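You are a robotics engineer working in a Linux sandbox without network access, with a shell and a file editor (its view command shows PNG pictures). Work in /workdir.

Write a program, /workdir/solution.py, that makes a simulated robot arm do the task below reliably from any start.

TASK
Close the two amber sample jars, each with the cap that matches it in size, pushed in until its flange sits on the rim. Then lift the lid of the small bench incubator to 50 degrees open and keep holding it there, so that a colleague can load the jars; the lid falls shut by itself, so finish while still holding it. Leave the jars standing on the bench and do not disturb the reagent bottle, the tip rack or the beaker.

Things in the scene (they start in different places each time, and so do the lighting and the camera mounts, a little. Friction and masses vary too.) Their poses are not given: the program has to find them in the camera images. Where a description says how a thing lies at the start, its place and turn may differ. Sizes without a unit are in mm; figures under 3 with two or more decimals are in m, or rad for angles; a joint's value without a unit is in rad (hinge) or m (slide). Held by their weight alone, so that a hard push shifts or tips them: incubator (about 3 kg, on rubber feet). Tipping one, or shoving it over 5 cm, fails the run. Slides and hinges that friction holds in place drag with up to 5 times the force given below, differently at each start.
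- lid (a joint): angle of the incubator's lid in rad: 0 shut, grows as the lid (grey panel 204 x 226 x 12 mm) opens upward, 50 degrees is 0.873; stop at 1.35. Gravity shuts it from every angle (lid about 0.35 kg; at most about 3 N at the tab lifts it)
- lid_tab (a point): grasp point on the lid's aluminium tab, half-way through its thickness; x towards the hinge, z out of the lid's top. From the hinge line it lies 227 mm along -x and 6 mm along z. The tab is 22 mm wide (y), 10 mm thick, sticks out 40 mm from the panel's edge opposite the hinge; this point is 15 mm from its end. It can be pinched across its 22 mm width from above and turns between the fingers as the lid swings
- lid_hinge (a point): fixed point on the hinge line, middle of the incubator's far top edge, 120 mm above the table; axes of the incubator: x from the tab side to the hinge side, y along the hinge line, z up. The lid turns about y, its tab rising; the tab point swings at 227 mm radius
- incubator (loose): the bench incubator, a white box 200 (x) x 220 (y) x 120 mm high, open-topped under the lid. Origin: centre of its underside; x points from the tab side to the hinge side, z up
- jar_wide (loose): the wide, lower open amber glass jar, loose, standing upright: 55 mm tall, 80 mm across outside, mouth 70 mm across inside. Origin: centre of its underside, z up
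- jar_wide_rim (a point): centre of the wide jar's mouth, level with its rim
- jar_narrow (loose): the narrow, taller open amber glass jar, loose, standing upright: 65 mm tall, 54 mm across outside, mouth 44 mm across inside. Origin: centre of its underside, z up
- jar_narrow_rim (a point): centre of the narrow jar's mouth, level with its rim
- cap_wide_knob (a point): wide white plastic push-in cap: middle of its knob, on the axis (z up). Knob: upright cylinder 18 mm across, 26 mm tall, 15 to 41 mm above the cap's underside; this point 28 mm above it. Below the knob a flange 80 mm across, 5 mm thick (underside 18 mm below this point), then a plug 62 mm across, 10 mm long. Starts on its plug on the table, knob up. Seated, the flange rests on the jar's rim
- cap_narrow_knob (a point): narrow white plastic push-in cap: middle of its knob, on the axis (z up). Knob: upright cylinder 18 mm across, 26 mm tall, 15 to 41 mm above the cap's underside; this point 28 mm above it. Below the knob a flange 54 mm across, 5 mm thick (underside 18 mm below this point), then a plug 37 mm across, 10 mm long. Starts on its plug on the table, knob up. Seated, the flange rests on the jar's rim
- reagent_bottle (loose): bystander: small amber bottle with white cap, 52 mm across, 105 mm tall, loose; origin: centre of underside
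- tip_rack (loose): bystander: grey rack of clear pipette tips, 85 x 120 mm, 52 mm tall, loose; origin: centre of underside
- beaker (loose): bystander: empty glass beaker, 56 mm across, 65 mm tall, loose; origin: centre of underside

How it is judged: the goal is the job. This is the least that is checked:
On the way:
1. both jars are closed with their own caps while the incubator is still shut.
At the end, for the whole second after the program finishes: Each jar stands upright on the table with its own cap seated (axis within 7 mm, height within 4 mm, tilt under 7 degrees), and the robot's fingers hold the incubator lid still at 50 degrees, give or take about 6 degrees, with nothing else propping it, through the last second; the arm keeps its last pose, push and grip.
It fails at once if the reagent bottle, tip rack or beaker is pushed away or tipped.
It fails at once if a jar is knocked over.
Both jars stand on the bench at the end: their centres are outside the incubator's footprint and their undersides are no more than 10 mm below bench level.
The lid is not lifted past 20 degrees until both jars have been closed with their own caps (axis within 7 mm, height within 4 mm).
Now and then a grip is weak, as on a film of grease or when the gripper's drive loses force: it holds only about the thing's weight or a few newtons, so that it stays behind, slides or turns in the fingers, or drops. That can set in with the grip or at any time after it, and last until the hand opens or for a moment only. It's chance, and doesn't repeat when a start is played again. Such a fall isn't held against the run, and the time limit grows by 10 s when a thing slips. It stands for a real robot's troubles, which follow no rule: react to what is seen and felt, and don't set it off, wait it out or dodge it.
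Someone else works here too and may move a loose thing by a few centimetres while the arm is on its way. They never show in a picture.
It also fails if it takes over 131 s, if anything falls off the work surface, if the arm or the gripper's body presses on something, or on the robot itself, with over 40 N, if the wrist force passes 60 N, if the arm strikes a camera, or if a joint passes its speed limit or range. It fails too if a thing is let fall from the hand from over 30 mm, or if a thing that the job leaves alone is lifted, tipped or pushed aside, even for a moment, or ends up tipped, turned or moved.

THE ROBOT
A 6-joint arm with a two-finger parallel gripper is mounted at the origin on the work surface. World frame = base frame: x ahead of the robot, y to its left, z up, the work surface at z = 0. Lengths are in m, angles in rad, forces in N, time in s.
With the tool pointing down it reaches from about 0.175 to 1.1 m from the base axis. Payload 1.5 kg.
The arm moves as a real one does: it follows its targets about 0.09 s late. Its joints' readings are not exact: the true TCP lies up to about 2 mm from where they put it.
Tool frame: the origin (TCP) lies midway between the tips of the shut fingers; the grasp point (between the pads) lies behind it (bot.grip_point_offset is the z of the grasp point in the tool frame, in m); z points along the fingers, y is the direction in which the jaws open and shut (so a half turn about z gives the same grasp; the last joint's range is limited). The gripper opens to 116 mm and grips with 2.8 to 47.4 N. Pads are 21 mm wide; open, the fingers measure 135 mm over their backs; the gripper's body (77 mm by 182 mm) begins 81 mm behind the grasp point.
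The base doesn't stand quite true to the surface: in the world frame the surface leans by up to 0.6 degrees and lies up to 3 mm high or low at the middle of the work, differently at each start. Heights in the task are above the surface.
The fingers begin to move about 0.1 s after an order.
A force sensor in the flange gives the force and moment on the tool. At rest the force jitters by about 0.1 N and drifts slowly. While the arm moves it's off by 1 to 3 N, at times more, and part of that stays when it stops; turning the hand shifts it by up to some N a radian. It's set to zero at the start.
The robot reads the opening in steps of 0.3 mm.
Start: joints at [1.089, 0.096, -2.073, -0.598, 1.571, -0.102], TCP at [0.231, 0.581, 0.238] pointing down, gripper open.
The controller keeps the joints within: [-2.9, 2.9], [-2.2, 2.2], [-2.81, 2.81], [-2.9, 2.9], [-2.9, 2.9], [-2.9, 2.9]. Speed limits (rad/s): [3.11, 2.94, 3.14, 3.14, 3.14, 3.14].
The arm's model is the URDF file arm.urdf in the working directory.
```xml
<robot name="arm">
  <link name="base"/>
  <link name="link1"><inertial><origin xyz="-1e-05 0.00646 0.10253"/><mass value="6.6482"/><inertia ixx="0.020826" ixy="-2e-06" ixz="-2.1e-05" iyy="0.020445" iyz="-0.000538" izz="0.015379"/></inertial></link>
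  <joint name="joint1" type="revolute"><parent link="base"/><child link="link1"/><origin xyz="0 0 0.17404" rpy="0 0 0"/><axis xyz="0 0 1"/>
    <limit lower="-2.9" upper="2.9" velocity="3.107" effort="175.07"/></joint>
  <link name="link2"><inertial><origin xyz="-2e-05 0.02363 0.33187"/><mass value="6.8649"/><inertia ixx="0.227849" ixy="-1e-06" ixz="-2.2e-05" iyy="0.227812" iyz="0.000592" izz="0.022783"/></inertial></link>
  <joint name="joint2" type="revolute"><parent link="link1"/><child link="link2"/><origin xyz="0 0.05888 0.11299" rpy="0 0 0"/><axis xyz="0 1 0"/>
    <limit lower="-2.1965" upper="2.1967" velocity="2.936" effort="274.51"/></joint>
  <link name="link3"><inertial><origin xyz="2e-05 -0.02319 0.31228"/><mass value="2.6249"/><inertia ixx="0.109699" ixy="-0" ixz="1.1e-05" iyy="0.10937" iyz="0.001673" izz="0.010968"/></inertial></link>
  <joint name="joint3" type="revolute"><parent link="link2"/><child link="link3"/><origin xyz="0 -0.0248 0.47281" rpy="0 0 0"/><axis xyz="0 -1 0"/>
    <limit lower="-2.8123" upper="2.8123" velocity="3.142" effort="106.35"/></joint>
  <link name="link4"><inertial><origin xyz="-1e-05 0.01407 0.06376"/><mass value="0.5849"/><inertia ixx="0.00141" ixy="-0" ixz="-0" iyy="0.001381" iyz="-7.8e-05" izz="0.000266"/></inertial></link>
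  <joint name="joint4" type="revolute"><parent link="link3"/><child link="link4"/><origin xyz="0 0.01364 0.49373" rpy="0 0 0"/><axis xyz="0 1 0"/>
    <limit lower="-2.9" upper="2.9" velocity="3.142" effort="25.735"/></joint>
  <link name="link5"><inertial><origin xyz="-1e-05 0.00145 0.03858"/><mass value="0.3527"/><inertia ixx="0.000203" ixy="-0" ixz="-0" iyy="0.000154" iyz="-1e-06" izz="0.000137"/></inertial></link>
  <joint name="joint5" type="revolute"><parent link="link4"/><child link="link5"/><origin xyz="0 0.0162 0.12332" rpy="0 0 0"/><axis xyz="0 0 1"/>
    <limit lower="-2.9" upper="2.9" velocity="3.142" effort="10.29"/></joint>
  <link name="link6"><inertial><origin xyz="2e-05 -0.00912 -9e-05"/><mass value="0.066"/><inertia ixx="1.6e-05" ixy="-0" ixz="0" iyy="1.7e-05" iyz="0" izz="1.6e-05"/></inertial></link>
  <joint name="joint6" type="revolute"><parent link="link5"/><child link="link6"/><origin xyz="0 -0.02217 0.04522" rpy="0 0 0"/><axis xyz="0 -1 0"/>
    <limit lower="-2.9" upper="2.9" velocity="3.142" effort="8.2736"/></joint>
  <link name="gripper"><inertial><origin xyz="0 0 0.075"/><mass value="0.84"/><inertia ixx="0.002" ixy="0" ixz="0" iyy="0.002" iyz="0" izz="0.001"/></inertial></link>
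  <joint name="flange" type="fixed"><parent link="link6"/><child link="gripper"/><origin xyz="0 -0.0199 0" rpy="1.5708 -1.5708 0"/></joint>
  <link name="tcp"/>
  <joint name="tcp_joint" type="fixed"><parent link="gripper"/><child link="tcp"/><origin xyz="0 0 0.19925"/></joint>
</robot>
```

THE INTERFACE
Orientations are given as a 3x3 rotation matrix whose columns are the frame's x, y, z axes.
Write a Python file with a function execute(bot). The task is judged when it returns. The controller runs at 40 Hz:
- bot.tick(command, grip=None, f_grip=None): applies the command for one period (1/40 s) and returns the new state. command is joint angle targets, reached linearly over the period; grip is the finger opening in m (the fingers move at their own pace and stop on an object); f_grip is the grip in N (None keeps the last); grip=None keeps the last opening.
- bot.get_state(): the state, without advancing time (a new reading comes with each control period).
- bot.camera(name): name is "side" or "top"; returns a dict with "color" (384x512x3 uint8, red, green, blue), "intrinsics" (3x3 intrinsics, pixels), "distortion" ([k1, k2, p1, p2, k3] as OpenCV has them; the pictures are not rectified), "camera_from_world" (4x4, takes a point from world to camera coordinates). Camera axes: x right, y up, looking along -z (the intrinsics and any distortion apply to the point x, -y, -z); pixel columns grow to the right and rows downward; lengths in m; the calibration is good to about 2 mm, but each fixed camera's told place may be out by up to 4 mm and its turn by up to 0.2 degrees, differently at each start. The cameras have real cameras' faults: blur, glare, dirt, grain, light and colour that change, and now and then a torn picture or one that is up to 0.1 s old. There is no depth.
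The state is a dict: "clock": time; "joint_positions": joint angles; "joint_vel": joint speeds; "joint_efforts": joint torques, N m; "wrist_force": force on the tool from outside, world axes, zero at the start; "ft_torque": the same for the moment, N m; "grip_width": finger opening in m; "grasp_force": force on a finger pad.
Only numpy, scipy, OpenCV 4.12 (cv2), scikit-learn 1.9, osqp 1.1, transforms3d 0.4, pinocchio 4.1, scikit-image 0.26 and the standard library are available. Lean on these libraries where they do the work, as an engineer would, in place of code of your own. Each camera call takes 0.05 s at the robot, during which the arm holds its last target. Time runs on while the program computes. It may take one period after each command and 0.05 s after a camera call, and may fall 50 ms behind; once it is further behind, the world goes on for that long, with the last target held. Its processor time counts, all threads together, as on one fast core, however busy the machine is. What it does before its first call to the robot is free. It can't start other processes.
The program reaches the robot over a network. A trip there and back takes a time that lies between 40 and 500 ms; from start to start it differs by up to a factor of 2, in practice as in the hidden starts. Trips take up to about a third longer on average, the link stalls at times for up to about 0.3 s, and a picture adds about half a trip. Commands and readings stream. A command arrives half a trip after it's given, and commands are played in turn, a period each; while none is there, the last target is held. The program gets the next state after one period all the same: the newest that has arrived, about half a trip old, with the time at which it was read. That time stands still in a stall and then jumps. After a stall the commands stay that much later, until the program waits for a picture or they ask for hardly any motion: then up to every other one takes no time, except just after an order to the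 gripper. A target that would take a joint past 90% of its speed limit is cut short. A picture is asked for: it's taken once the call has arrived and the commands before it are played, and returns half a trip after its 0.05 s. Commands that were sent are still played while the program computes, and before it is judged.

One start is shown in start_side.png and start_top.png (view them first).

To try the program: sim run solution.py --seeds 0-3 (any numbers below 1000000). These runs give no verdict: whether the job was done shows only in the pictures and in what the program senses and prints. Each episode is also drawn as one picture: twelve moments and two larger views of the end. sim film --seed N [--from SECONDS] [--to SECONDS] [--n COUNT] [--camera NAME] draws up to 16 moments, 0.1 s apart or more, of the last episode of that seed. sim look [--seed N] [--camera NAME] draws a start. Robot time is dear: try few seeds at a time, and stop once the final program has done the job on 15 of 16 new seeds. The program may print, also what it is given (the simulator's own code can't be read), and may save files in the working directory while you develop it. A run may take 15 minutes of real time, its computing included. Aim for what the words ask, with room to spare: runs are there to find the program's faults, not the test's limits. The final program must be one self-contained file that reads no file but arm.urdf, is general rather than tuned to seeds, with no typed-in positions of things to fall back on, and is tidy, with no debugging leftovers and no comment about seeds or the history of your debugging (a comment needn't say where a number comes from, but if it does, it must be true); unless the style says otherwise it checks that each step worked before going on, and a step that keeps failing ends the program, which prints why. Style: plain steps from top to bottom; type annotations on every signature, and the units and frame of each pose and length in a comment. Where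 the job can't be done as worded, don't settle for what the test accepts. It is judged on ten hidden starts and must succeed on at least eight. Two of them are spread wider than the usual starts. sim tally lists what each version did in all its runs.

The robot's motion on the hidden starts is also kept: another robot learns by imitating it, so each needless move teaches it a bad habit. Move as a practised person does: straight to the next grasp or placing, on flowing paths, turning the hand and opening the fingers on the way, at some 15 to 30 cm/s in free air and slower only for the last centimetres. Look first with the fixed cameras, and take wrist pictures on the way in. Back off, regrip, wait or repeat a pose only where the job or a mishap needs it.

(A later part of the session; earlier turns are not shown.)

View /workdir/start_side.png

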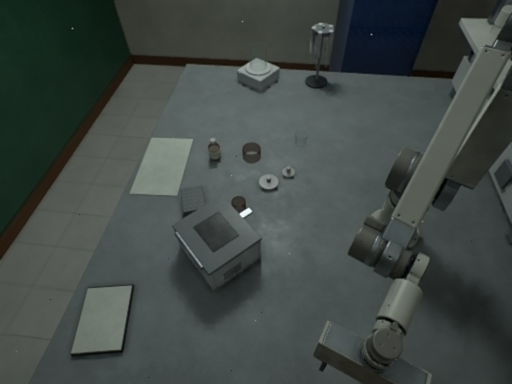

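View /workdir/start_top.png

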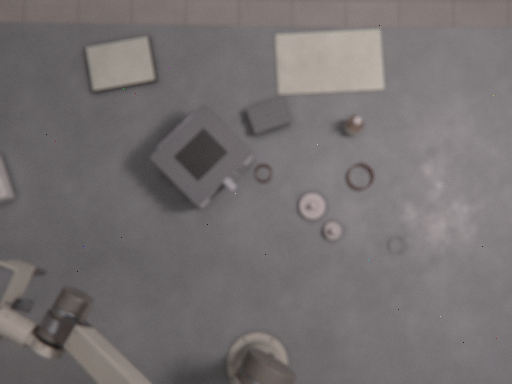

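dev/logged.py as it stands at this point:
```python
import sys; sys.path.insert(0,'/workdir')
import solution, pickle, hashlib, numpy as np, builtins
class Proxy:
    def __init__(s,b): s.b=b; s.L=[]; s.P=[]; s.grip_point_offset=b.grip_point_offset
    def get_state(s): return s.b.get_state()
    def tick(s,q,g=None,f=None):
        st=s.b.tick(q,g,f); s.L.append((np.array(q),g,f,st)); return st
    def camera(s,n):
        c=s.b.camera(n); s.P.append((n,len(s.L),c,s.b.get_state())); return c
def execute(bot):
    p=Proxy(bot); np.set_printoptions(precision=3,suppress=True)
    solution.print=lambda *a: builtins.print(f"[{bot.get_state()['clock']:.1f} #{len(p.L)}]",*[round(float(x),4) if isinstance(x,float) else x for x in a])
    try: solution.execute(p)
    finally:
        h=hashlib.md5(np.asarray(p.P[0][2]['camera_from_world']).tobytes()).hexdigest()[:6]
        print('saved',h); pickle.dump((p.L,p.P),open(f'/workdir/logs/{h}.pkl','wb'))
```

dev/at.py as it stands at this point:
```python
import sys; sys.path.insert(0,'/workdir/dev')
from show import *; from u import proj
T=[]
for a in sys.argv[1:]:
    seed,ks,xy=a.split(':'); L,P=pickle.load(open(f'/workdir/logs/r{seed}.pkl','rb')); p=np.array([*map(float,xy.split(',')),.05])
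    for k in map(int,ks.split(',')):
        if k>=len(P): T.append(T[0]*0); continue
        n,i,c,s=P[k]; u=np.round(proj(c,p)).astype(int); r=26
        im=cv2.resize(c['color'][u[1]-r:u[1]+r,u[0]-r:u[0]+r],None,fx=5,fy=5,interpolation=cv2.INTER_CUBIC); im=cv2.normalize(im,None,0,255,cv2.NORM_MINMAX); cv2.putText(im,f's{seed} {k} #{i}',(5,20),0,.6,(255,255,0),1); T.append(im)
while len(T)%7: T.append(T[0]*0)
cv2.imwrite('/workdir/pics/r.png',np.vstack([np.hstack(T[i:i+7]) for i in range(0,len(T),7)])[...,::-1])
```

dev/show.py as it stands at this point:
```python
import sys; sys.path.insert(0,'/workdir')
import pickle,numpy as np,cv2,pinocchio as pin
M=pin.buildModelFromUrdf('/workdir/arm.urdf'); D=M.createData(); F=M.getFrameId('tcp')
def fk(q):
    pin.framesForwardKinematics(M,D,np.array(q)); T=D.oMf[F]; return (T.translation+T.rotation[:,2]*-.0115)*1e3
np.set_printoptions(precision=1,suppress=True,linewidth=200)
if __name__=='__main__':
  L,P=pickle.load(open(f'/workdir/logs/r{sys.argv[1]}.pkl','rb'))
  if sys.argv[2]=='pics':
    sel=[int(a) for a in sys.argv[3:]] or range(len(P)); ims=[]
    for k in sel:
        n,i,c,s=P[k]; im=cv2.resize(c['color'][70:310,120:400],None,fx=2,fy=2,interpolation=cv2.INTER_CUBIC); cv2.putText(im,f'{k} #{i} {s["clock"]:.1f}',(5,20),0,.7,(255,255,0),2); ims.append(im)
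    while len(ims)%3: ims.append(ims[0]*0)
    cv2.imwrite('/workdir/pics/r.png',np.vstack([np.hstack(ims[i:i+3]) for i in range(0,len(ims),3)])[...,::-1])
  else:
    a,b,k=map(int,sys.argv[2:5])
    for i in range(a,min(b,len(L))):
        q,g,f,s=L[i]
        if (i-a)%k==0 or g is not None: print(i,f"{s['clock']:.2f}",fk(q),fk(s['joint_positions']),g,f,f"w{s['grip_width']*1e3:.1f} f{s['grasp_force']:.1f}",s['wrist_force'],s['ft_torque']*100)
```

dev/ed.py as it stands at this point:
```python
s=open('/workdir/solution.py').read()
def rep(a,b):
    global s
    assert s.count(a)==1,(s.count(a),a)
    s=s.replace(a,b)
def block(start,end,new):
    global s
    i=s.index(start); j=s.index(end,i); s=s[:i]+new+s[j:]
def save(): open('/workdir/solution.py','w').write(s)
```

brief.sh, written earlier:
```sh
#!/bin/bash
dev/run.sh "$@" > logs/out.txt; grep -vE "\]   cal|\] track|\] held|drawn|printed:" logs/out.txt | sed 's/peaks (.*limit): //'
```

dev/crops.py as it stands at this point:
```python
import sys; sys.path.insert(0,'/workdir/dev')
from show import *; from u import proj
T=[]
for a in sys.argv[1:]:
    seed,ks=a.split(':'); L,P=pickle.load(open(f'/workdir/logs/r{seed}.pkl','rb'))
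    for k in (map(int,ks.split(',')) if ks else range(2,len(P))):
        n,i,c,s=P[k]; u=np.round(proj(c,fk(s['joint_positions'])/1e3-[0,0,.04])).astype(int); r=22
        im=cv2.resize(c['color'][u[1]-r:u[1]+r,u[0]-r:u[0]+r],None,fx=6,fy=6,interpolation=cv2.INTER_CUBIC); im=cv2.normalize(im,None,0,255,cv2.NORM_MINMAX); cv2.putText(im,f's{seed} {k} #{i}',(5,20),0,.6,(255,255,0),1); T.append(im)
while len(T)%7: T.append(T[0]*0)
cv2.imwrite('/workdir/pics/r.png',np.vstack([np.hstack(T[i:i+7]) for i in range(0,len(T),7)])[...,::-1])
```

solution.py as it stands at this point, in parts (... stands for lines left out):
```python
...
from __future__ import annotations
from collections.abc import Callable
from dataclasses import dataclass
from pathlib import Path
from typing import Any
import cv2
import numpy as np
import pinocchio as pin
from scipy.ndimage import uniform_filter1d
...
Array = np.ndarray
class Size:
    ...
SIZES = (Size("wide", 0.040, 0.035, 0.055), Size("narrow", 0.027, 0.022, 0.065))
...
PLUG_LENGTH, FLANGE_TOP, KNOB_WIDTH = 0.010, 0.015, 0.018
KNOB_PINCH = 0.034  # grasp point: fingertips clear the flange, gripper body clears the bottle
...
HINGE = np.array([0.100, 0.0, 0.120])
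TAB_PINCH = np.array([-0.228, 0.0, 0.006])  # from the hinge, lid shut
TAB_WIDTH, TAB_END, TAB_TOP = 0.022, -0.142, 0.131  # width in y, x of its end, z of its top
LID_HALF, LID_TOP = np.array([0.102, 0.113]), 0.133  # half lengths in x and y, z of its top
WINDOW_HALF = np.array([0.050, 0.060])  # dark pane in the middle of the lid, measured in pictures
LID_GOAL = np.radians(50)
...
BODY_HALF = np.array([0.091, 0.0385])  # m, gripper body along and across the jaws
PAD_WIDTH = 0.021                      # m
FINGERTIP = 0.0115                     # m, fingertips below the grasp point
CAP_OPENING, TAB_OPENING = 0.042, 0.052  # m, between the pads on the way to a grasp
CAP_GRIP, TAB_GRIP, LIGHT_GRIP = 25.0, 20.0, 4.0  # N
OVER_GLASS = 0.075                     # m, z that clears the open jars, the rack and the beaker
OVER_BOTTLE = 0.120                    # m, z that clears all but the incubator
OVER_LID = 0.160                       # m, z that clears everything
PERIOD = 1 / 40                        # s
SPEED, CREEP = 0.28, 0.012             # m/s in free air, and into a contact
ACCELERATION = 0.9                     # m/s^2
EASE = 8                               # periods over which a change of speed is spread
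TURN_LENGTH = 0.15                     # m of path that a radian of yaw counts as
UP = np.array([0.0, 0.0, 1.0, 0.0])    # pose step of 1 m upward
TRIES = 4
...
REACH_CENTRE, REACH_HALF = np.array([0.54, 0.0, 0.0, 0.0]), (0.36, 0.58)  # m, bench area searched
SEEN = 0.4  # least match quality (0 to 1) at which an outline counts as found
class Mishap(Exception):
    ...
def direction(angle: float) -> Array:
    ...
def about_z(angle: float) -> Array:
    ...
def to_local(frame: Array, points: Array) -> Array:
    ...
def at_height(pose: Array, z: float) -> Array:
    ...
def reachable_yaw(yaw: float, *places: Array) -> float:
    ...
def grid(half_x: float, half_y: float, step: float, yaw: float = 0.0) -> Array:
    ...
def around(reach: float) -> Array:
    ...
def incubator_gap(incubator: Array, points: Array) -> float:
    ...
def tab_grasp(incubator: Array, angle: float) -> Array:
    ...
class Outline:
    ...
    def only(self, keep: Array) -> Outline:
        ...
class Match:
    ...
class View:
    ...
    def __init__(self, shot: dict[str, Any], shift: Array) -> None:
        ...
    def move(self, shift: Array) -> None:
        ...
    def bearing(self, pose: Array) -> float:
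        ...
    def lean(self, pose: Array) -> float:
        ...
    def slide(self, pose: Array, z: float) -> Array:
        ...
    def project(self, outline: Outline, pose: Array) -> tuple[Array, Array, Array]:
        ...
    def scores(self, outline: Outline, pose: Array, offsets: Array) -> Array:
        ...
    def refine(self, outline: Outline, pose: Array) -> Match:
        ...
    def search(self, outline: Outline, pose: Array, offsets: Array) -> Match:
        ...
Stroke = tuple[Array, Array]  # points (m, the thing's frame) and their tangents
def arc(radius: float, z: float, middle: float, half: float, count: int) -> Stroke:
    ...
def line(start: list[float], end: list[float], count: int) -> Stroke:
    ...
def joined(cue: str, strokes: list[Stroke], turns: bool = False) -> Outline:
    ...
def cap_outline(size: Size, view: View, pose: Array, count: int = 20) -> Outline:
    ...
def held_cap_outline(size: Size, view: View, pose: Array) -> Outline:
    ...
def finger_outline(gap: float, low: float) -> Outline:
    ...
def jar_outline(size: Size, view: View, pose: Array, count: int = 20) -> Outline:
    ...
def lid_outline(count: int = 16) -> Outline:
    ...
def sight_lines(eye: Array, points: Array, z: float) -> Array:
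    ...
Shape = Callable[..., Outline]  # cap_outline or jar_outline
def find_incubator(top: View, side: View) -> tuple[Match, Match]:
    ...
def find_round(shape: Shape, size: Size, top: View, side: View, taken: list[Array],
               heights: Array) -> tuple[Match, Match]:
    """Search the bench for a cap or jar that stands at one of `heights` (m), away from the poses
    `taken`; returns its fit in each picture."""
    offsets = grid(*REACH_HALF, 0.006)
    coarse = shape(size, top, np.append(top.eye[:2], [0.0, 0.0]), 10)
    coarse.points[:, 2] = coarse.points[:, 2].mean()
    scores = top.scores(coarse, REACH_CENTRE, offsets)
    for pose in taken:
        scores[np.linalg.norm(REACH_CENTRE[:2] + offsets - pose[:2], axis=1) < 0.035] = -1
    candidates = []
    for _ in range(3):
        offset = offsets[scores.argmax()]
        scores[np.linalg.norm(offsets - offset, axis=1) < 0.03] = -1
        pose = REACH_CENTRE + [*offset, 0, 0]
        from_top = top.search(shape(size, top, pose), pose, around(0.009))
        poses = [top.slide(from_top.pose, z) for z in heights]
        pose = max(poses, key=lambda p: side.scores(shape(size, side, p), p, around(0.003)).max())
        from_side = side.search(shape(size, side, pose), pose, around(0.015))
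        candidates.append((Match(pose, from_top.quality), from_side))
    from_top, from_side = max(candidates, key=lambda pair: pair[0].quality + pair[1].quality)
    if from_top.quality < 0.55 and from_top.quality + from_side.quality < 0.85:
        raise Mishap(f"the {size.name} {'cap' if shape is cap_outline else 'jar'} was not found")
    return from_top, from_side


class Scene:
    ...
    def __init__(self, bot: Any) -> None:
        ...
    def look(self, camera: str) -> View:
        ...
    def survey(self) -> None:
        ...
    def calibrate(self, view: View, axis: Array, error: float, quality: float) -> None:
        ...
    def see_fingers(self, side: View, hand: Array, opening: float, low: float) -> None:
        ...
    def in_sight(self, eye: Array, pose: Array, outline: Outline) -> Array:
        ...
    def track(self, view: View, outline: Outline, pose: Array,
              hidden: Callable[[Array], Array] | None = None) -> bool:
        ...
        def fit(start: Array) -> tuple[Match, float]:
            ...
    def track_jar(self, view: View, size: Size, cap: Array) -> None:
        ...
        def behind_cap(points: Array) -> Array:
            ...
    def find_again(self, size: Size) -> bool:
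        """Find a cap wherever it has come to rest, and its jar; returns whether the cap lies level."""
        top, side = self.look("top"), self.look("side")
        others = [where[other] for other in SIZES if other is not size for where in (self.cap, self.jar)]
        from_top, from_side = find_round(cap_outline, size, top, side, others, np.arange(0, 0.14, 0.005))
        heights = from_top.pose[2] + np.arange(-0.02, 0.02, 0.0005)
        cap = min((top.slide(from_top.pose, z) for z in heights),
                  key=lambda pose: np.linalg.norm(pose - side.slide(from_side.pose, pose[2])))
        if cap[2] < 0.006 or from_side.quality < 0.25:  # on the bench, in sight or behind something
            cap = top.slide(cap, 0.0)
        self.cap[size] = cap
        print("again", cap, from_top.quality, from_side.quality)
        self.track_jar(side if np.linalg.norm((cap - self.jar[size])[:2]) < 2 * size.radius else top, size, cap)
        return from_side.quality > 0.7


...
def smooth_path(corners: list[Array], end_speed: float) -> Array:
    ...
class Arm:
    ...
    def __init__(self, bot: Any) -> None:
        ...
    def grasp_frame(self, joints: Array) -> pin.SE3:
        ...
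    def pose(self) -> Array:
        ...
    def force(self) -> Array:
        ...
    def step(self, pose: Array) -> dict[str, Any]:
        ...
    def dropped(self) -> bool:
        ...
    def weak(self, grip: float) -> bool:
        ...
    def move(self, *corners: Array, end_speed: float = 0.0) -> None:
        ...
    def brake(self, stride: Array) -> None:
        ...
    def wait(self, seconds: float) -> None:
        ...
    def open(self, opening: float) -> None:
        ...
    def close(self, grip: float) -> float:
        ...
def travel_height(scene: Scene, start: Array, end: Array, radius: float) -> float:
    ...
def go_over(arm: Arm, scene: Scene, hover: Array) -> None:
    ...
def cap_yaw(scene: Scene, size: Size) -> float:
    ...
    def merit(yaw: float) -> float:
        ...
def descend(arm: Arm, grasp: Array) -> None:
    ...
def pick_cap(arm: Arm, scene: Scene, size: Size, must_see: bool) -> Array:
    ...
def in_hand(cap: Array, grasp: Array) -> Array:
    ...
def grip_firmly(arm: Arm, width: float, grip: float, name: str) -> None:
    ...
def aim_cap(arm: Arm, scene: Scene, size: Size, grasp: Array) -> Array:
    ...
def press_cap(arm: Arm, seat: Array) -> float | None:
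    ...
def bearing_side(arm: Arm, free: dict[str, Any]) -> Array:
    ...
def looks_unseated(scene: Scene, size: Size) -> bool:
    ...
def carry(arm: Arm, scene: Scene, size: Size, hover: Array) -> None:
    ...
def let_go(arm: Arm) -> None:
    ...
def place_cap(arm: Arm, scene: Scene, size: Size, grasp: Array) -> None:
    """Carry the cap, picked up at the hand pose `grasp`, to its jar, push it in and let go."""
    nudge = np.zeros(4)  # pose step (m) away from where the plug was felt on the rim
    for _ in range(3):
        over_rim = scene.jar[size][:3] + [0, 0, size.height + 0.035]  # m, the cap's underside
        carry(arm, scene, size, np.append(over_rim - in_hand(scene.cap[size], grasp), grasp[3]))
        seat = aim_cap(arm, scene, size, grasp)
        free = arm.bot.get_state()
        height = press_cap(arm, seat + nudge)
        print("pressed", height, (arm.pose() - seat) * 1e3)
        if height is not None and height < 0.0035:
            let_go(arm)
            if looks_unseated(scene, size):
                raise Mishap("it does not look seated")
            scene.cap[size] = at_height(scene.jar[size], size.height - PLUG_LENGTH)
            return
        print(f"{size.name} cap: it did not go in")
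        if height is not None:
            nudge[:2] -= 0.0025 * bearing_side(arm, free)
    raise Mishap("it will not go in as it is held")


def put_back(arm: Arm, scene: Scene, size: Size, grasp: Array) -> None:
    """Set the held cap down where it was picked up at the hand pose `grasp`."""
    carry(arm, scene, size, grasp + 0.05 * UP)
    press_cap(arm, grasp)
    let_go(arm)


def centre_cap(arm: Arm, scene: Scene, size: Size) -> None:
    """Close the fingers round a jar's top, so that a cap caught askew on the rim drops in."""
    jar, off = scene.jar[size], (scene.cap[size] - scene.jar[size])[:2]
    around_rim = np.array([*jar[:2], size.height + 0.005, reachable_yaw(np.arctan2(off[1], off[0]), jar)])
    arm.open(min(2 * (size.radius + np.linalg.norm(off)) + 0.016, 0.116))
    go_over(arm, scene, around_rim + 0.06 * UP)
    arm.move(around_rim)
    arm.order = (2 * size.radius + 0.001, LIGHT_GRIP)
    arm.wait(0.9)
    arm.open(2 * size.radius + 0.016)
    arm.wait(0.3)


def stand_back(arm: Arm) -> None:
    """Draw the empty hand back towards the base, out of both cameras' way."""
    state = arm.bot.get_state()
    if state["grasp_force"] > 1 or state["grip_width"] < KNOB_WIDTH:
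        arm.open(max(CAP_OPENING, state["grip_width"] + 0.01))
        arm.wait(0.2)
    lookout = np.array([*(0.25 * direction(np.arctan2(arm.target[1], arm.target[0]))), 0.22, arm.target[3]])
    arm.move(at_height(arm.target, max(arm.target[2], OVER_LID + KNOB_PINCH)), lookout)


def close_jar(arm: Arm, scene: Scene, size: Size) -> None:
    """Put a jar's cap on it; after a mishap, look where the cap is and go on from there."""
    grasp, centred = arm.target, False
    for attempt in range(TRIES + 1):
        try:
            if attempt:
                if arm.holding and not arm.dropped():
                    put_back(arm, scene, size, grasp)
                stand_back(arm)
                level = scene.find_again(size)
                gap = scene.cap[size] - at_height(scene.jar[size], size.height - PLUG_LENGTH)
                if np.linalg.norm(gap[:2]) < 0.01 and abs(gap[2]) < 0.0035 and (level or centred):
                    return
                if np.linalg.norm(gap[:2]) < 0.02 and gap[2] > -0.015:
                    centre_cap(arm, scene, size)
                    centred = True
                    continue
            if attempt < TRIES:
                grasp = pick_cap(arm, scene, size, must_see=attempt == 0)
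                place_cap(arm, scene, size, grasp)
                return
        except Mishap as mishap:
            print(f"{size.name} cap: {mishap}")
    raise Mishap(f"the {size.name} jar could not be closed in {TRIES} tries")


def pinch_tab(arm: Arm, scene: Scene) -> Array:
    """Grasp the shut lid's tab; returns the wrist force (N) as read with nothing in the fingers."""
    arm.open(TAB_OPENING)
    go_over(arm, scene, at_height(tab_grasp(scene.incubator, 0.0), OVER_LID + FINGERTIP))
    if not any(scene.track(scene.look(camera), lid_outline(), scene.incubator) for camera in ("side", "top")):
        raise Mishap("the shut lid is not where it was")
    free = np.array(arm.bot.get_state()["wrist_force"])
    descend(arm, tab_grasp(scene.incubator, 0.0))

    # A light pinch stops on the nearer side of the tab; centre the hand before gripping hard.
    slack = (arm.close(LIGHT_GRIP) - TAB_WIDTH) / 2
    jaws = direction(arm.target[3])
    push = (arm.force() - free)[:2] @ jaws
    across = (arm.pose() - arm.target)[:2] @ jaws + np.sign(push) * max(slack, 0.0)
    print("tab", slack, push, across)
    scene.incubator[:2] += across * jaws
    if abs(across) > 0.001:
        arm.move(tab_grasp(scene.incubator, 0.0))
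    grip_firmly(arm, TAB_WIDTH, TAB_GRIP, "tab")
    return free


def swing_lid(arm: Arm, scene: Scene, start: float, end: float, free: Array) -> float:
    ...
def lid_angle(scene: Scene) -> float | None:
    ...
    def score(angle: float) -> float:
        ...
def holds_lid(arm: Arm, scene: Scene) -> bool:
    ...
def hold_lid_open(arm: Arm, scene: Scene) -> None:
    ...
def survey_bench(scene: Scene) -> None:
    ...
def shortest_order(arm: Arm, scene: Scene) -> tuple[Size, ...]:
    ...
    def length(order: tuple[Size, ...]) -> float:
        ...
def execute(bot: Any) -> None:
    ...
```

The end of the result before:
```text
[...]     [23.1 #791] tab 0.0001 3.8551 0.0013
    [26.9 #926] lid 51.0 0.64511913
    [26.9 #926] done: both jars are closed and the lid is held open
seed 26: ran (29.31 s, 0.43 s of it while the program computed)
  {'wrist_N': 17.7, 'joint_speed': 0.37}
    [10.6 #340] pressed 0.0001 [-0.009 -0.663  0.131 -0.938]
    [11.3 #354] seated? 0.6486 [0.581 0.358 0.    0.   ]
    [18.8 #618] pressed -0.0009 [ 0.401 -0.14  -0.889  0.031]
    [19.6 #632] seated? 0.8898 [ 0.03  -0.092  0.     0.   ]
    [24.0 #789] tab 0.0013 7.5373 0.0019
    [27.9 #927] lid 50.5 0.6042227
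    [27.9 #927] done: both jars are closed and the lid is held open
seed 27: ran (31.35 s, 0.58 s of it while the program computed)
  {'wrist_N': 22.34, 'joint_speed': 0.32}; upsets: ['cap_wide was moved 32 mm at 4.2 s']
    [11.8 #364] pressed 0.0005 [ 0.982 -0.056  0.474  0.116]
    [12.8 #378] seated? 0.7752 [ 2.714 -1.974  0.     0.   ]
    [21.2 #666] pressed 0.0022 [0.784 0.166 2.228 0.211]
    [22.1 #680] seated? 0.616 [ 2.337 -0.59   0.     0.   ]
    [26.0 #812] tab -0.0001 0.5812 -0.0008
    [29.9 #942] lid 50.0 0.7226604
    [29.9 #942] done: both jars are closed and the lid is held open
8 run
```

```bash
cd /workdir; sed -i 's/height < 0.0035:/height < 0.0045:/' solution.py; cat > dev/inject.py <<'E'
import sys; sys.path.insert(0,'/workdir/dev')
import logged, solution as S, numpy as np
MODE=open('/workdir/dev/mode').read().split()
def execute(bot):
    n={'aim':0,'swing':0,'carry':0}; aim0,swing0,carry0,step0=S.aim_cap,S.swing_lid,S.carry,S.Arm.step; plan={}
    def aim(arm,scene,size,grasp):
        seat=aim0(arm,scene,size,grasp); n['aim']+=1; k=n['aim']
        if 'bias' in MODE and k<=2: seat=seat+[0.002,0.0055,0,0]
        if 'stuck' in MODE and k<=3: seat=seat+[0,-0.013,0,0]
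        if 'askew' in MODE and size.name not in n:
            n[size.name]=1; S.press_cap(arm,seat+([.005,.005,0,0] if k==1 else [-.002,-.007,0,0])); S.let_go(arm); raise S.Mishap('injected: released askew')
        return seat
    def swing(arm,*a):
        n['swing']+=1
        if n['swing']==1:
            if 'lidweak' in MODE: plan.update({45:(0.,2.8)})
            if 'liddrop' in MODE: plan.update({70:(.04,20),84:(0.,20)})
        return swing0(arm,*a)
    def carry(arm,scene,size,hover):
        if 'drop' in MODE and 'd'+size.name not in n: n['d'+size.name]=1; plan.update({24:(.024,20),32:(0.,25)})
        return carry0(arm,scene,size,hover)
    def step(self,pose):
        for k in sorted(plan):
            v=plan.pop(k)
            if k==0: self.order=v
            else: plan[k-1]=v
        return step0(self,pose)
    S.aim_cap,S.swing_lid,S.carry,S.Arm.step=aim,swing,carry,step
    if 'hidden' in MODE:
        s0=S.Scene.in_sight
        S.Scene.in_sight=lambda self,eye,pose,o: np.zeros(24,bool) if len(o.points)==24 and eye is self.side_eye else s0(self,eye,pose,o)
    logged.execute(bot)
E
for m in "bias lidweak:30" "askew liddrop:31" "stuck hidden:23" "drop:33"; do echo "${m%:*}" > dev/mode; echo "== $m"; dev/brief.sh ${m#*:} dev/inject.py; cp logs/out.txt logs/inj${m#*:}.txt; done
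```

```text
== bias lidweak:30
seed 30: ran (43.04 s, 0.3 s of it while the program computed)
  {'wrist_N': 20.89, 'joint_speed': 0.51}
    [10.5 #345] pressed 0.002 [ 0.554 -0.262  2.018 -0.051]
    [11.3 #359] seated? 0.6484 [6.616 2.04  0.    0.   ]
    [11.3 #359] narrow cap: it does not look seated
    [14.8 #457] again [ 0.675 -0.188  0.057  0.   ] 0.8232 0.7733
    [22.1 #708] pressed 0.0091 [ 0.841 -0.16   9.058  0.014]
    [22.1 #708] wide cap: it did not go in
    [22.4 #720] bearing [0.026 0.022] [-2.305 -1.529 14.263]
    [25.8 #836] pressed 0.001 [-1.372 -1.732  0.951 -0.04 ]
    [26.6 #850] seated? 0.8652 [-0.763 -1.545  0.     0.   ]
    [30.5 #989] tab -0.0001 -2.8933 -0.0011
    [32.7 #1076] lid: the tab is not held firmly
    [37.7 #1257] tab 0.0004 -7.5829 -0.0011
    [41.6 #1394] lid 50.0 0.6432037
    [41.6 #1394] done: both jars are closed and the lid is held open
1 run
== askew liddrop:31
seed 31: ran (45.38 s, 0.28 s of it while the program computed)
  {'wrist_N': 22.43, 'joint_speed': 0.5}; upsets: ['cap_wide was moved 18 mm at 3.6 s']
    [11.4 #363] wide cap: injected: released askew
    [15.3 #470] again [ 0.601 -0.367  0.049  0.   ] 0.7127 0.392
    [23.8 #768] again [ 0.597 -0.368  0.05   0.   ] 0.708 0.4324
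    [31.7 #1041] again [ 0.594 -0.368  0.05   0.   ] 0.7559 0.4531
    [39.7 #1314] again [ 0.591 -0.37   0.05   0.   ] 0.7782 0.4476
    [43.7 #1476] stopped: the wide jar could not be closed in 4 tries
1 run
== stuck hidden:23
seed 23: ran (55.43 s, 0.33 s of it while the program computed)
  {'wrist_N': 25.04, 'joint_speed': 0.48}; upsets: ['cap_wide was moved 27 mm at 4.1 s']
    [11.0 #340] pressed 0.0108 [ 2.038 -2.087 10.783 -1.013]
    [11.0 #340] wide cap: it did not go in
    [11.3 #352] bearing [-0.009 -0.005] [-1.923  1.629 14.232]
    [14.1 #439] pressed 0.0107 [ 2.8    1.186 10.735  0.442]
    [14.1 #439] wide cap: it did not go in
    [14.4 #451] bearing [ 0.005 -0.009] [-2.714  1.997 17.413]
    [17.1 #537] pressed 0.0106 [ 1.555  3.242 10.59   0.092]
    [17.1 #537] wide cap: it did not go in
    [17.4 #549] bearing [-0.006 -0.007] [-1.906  1.619 16.854]
    [17.4 #549] wide cap: it will not go in as it is held
    [25.2 #813] again [ 0.518 -0.173  0.     0.   ] 0.8818 0.9201
    [34.0 #1119] pressed 0.0008 [ 0.223 -0.238  0.824 -0.149]
    [35.0 #1133] seated? 0.6451 [ 2.014 -0.59   0.     0.   ]
    [44.3 #1460] pressed -0.0035 [ 0.674 -0.304 -3.5   -0.398]
    [45.3 #1474] seated? 0.5965 [ 0.107 -0.415  0.     0.   ]
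    [50.0 #1640] tab -0.0001 2.5917 0.0004
    [53.9 #1771] lid 50.5 0.6235503
    [53.9 #1771] done: both jars are closed and the lid is held open
1 run
== drop:33
seed 33: ran (33.45 s, 0.54 s of it while the program computed)
  {'wrist_N': 19.8, 'joint_speed': 0.47}; upsets: ['cap_wide was moved 18 mm at 3.8 s']
    [8.0 #255] wide cap: it slipped out of the fingers
    [11.4 #343] again [ 0.535 -0.038  0.     0.   ] 0.8692 0.8996
    [19.9 #639] pressed 0.0002 [ 0.407 -0.372  0.183 -0.143]
    [20.8 #653] seated? 0.8267 [-0.692 -0.408  0.     0.   ]
    [25.6 #824] narrow cap: it slipped out of the fingers
    [28.6 #900] narrow cap: the narrow cap was not found
    [29.8 #901] narrow cap: the narrow cap was not found
    [30.9 #902] narrow cap: the narrow cap was not found
    [31.9 #903] narrow cap: the narrow cap was not found
    [31.9 #903] stopped: the narrow jar could not be closed in 4 tries
1 run
```

```bash
cd /workdir; python dev/at.py 31:4,5,6,7,8,9,11:.6,-.367 30:1,3,4,5,6,7,8:.675,-.188; cp pics/r.png pics/r2.png; python dev/show.py 33 pics 1 9 10; python dev/show.py 31 570 680 5; sim film --seed 33 --from 24.6 --to 26.1 --n 16
```

View /workdir/pics/r2.png

View /workdir/pics/r.png

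```text
570 17.85 [ 590.1 -366.7  128.5] [ 518.2 -325.7  140.5] None None w109.3 f0.0 [-0.6 -3.7  0.5] [-6.8 -0.6  4.1]
575 17.98 [ 595.  -369.7  121.9] [ 541.5 -340.9  136.1] None None w109.3 f0.0 [-1.3 -2.5 -0.2] [-4.7 -1.2  4.3]
580 18.11 [ 595.3 -369.9  120. ] [ 562.4 -354.3  131.2] None None w109.3 f0.0 [-0.3 -3.2 -0.9] [-6.8 -1.1  2.5]
585 18.23 [ 595.3 -369.9  118.1] [ 579.8 -365.5  125.4] None None w109.3 f0.0 [-0.4 -2.8 -0.3] [-8.  -4.5  2.7]
590 18.34 [ 595.3 -369.9  107.1] [ 586.7 -369.9  118.1] None None w109.3 f0.0 [-0.8 -3.8 -0.3] [-8.  -4.2  4.3]
595 18.48 [ 595.3 -369.9   85.4] [ 588.7 -369.8  113.8] None None w109.3 f0.0 [-1.4 -3.3 -0.2] [-6.5  2.5  5.2]
600 18.61 [ 595.3 -369.9   66.9] [ 591.5 -369.6  115.6] None None w109.3 f0.0 [-1.  -3.2 -0.6] [-5.9  1.3  4.1]
605 18.73 [ 595.3 -369.9   60.5] [ 595.  -370.6  113.8] None None w109.3 f0.0 [-1.2 -2.8  0.6] [-5.2  2.1  4.7]
609 18.83 [ 595.3 -369.9   60. ] [ 597.  -371.4  101.2] 0.081 4.0 w109.3 f0.0 [-1.3 -4.1  1.2] [-4.2  0.4  1.8]
610 18.86 [ 595.3 -369.9   60. ] [ 597.3 -371.6   96.7] None None w109.3 f0.0 [-1.3 -4.3  0.3] [-4.4  2.   2.3]
615 18.98 [ 595.3 -369.9   60. ] [ 597.6 -371.7   73.9] None None w109.3 f0.0 [-0.8 -3.2 -0.3] [-4.   1.5  4.1]
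620 19.11 [ 595.3 -369.9   60. ] [ 597.1 -371.4   61.6] None None w109.3 f0.0 [-1.5 -4.1 -0.7] [-5.7  1.   3.8]
625 19.23 [ 595.3 -369.9   60. ] [ 596.4 -370.9   60. ] None None w109.3 f0.0 [-1.2 -4.2  0.3] [-4.8  2.3  2.9]
630 19.36 [ 595.3 -369.9   60. ] [ 595.7 -370.3   59.3] None None w99.2 f0.0 [-1.1 -4.2  0.4] [-4.5  2.4  4.9]
635 19.47 [ 595.3 -369.9   60. ] [ 595.3 -370.1   59. ] None None w85.6 f0.2 [-1.8 -4.2  0.1] [-11.4   5.    4.6]
640 19.60 [ 595.3 -369.9   60. ] [ 595.2 -370.    58.9] None None w84.1 f3.9 [-1.  -4.1  1.1] [-13.8   1.9   4.7]
645 19.73 [ 595.3 -369.9   60. ] [ 595.2 -370.    58.9] 0.096 25.0 w84.1 f3.9 [-0.7 -4.3  0.9] [-14.5  -0.6   4.3]
650 19.86 [ 595.3 -369.9   60. ] [ 595.1 -370.    59.1] None None w84.1 f3.9 [-0.8 -4.  -1.7] [-8.6 -9.6  2.3]
655 19.98 [ 595.3 -369.9   60. ] [ 594.7 -369.6   59.1] None None w84.1 f3.9 [-1.  -4.1 -1.8] [-8.  -8.9  2.5]
657 20.03 [ 595.3 -369.9   60. ] [ 594.6 -369.5   59.1] 0.094084 25.0 w84.1 f3.9 [-0.8 -3.9 -2.1] [-5.4 -9.6  1.9]
660 20.10 [ 595.3 -369.9   60. ] [ 594.6 -369.6   59.2] None None w82.5 f24.9 [-1.1 -4.1 -1.9] [-11.   -4.2   2.3]
665 20.23 [ 595.3 -369.9   60.1] [ 594.7 -369.6   59.5] None None w89.6 f0.0 [-1.1 -3.9  0.1] [-5.5  1.1  4.2]
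670 20.36 [ 595.3 -369.9   63.3] [ 594.8 -369.7   59.7] None None w95.5 f0.0 [-1.2 -3.7  0.2] [-4.6  1.1  2.8]
675 20.48 [ 595.3 -369.9   77.2] [ 594.8 -369.7   59.7] None None w94.9 f0.0 [-1.2 -3.6  0.2] [-6.   0.7  3.7]
picture: /workdir/pics/part_0_33.png
```

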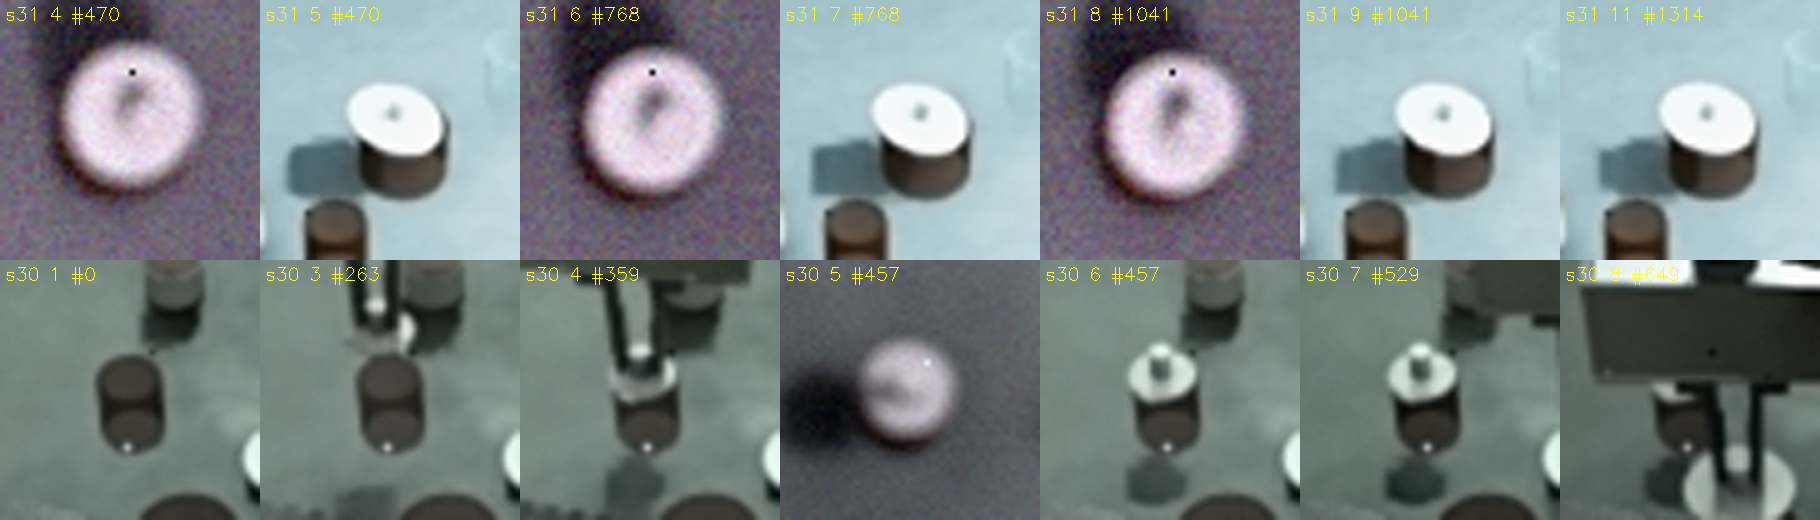

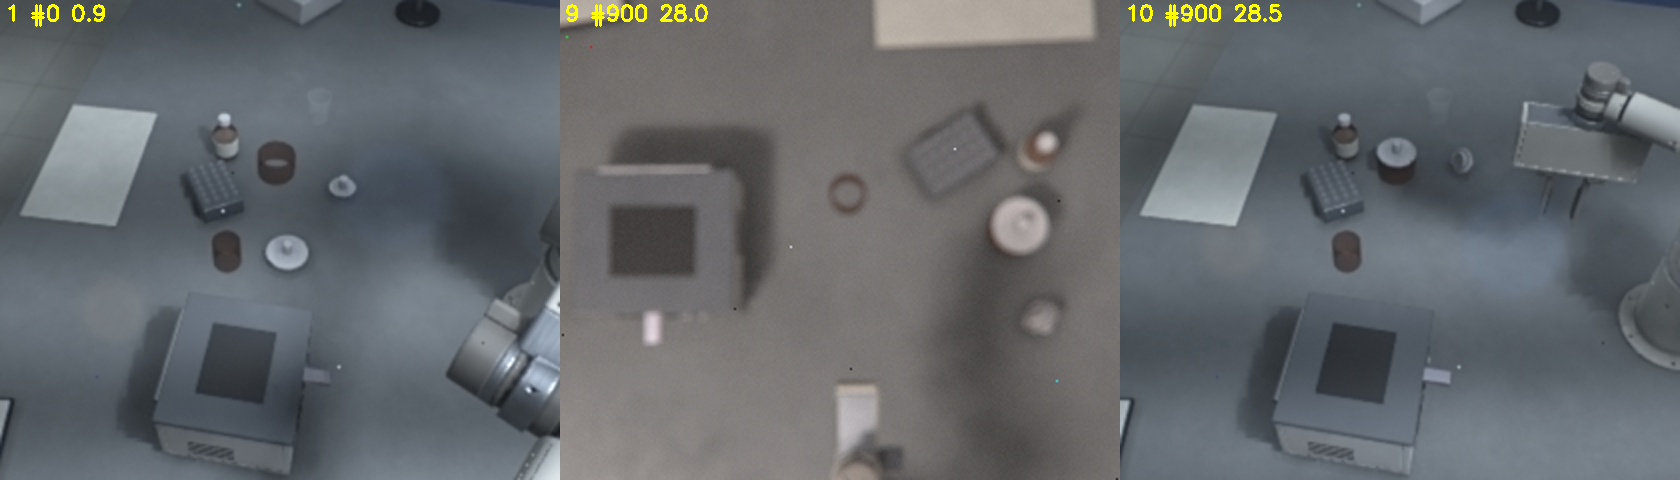

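```bash
cd /workdir/dev; python - <<'E'
from ed import *
block('def centre_cap','def stand_back','''def lift_off(arm: Arm, scene: Scene, size: Size, grasp: Array) -> None:
    """Take a cap that is caught askew off its jar and set it down on the bench, where it was picked
    up at the hand pose `grasp`."""
    cap, off = scene.cap[size], (scene.cap[size] - scene.jar[size])[:2]
    knob = cap[:2] - off * min(1.0, 0.008 / (np.linalg.norm(off) + 1e-9))  # it leans back over the mouth
    yaw = reachable_yaw(np.arctan2(off[1], off[0]) + np.pi / 2, cap)  # the flange is level along the jaws
    pinch = np.array([*knob, cap[2] + KNOB_PINCH + 0.004, yaw])
    arm.open(CAP_OPENING)
    go_over(arm, scene, pinch + 0.035 * UP)
    arm.move(pinch + 0.008 * UP, end_speed=CREEP)
    arm.move(pinch)
    grip_firmly(arm, KNOB_WIDTH, CAP_GRIP, f"{size.name} cap")
    put_back(arm, scene, size, grasp + 0.007 * UP)


''')
rep('''    arm.move(pinch + 0.008 * UP, end_speed=CREEP)
''','')
block('def close_jar','def pinch_tab','''def recover(arm: Arm, scene: Scene, size: Size, grasp: Array) -> bool:
    """After a mishap, free the hand and find the cap, which was last picked up at the hand pose `grasp`.
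    Returns True if it is seated after all; otherwise it is left ready to be picked up."""
    if arm.holding and not arm.dropped():
        put_back(arm, scene, size, grasp)
    stand_back(arm)
    level = scene.find_again(size)
    gap = scene.cap[size] - at_height(scene.jar[size], size.height - PLUG_LENGTH)
    if np.linalg.norm(gap[:2]) > 0.025 or gap[2] < -0.015:
        return False
    if level and abs(gap[2]) < 0.0035:
        return True
    print(f"{size.name} cap: it lies askew on the jar")
    lift_off(arm, scene, size, grasp)
    stand_back(arm)
    scene.find_again(size)
    return False


def close_jar(arm: Arm, scene: Scene, size: Size) -> None:
    """Put a jar's cap on it; after a mishap, look where the cap is and go on from there."""
    grasp = np.append(scene.cap[size][:3] + [0, 0, KNOB_PINCH], cap_yaw(scene, size))
    for attempt in range(TRIES):
        try:
            if attempt and recover(arm, scene, size, grasp):
                return
            grasp = pick_cap(arm, scene, size, must_see=attempt == 0)
            place_cap(arm, scene, size, grasp)
            return
        except Mishap as mishap:
            print(f"{size.name} cap: {mishap}")
    raise Mishap(f"the {size.name} jar could not be closed in {TRIES} tries")


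''')
rep('from_side.quality > 0.7\n','from_side.quality > 0.68\n')
rep('''else 'jar'} was not found")''','''else 'jar'} was not found standing upright")''')
save()
E
cd ..; for m in "askew liddrop:31" "askew:34"; do echo "${m%:*}" > dev/mode; echo "== $m"; dev/brief.sh ${m#*:} dev/inject.py; cp logs/out.txt logs/inj${m#*:}.txt; done
```

```text
== askew liddrop:31
seed 31: ran (95.4 s, 0.92 s of it while the program computed)
  {'wrist_N': 25.98, 'joint_speed': 0.52}; upsets: ['cap_wide was moved 18 mm at 3.8 s']
    [11.6 #364] wide cap: injected: released askew
    [15.5 #471] again [ 0.601 -0.366  0.049  0.   ] 0.6908 0.3941
    [15.5 #471] wide cap: it lies askew on the jar
    [27.4 #900] again [0.547 0.006 0.    0.   ] 0.8344 0.8351
    [36.5 #1220] pressed -0.001 [ 0.234 -0.392 -1.023 -0.263]
    [37.4 #1234] seated? 0.7708 [-0.719 -1.281  0.     0.   ]
    [45.5 #1517] narrow cap: injected: released askew
    [49.1 #1617] again [ 0.624 -0.238  0.058  0.   ] 0.6693 0.4769
    [49.1 #1617] narrow cap: it lies askew on the jar
    [61.5 #2063] again [ 0.344 -0.432  0.     0.   ] 0.6965 0.6353
    [66.1 #2224] narrow cap: it slipped out of the fingers
    [69.2 #2301] again [ 0.349 -0.435  0.     0.   ] 0.7549 0.6519
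    [77.8 #2600] pressed 0.0032 [ 0.336 -0.248  3.207 -0.035]
    [78.7 #2614] seated? 0.6234 [ 2.73  -2.773  0.     0.   ]
    [82.9 #2760] tab 0.0033 -8.0166 -0.0048
    [86.0 #2883] lid: the tab is not held firmly
    [86.5 #2906] lid: the tab slipped out of the fingers
    [89.8 #3011] tab 0.0039 -7.4891 -0.0047
    [93.8 #3153] lid 49.0 0.5211631
    [93.8 #3153] done: both jars are closed and the lid is held open
1 run
== askew:34
seed 34: ran (50.13 s, 0.41 s of it while the program computed)
  {'wrist_N': 29.57, 'joint_speed': 0.55}
    [9.3 #304] wide cap: injected: released askew
    [12.4 #393] again [0.575 0.055 0.051 0.   ] 0.8704 0.4765
    [12.4 #393] wide cap: it lies askew on the jar
    [22.0 #744] again [0.445 0.053 0.    0.   ] 0.8805 0.76
    [29.4 #1008] pressed -0.0006 [ 0.483 -0.436 -0.583 -0.452]
    [30.1 #1022] seated? 0.7579 [ 1.82  -1.113  0.     0.   ]
    [38.1 #1307] narrow cap: injected: released askew
    [41.2 #1398] again [ 0.539 -0.256  0.054  0.   ] 0.7623 0.7652
    [44.8 #1527] tab 0.0009 -7.9239 -0.0018
    [48.7 #1663] lid 50.5 0.6359898
    [48.7 #1663] done: both jars are closed and the lid is held open
1 run
```

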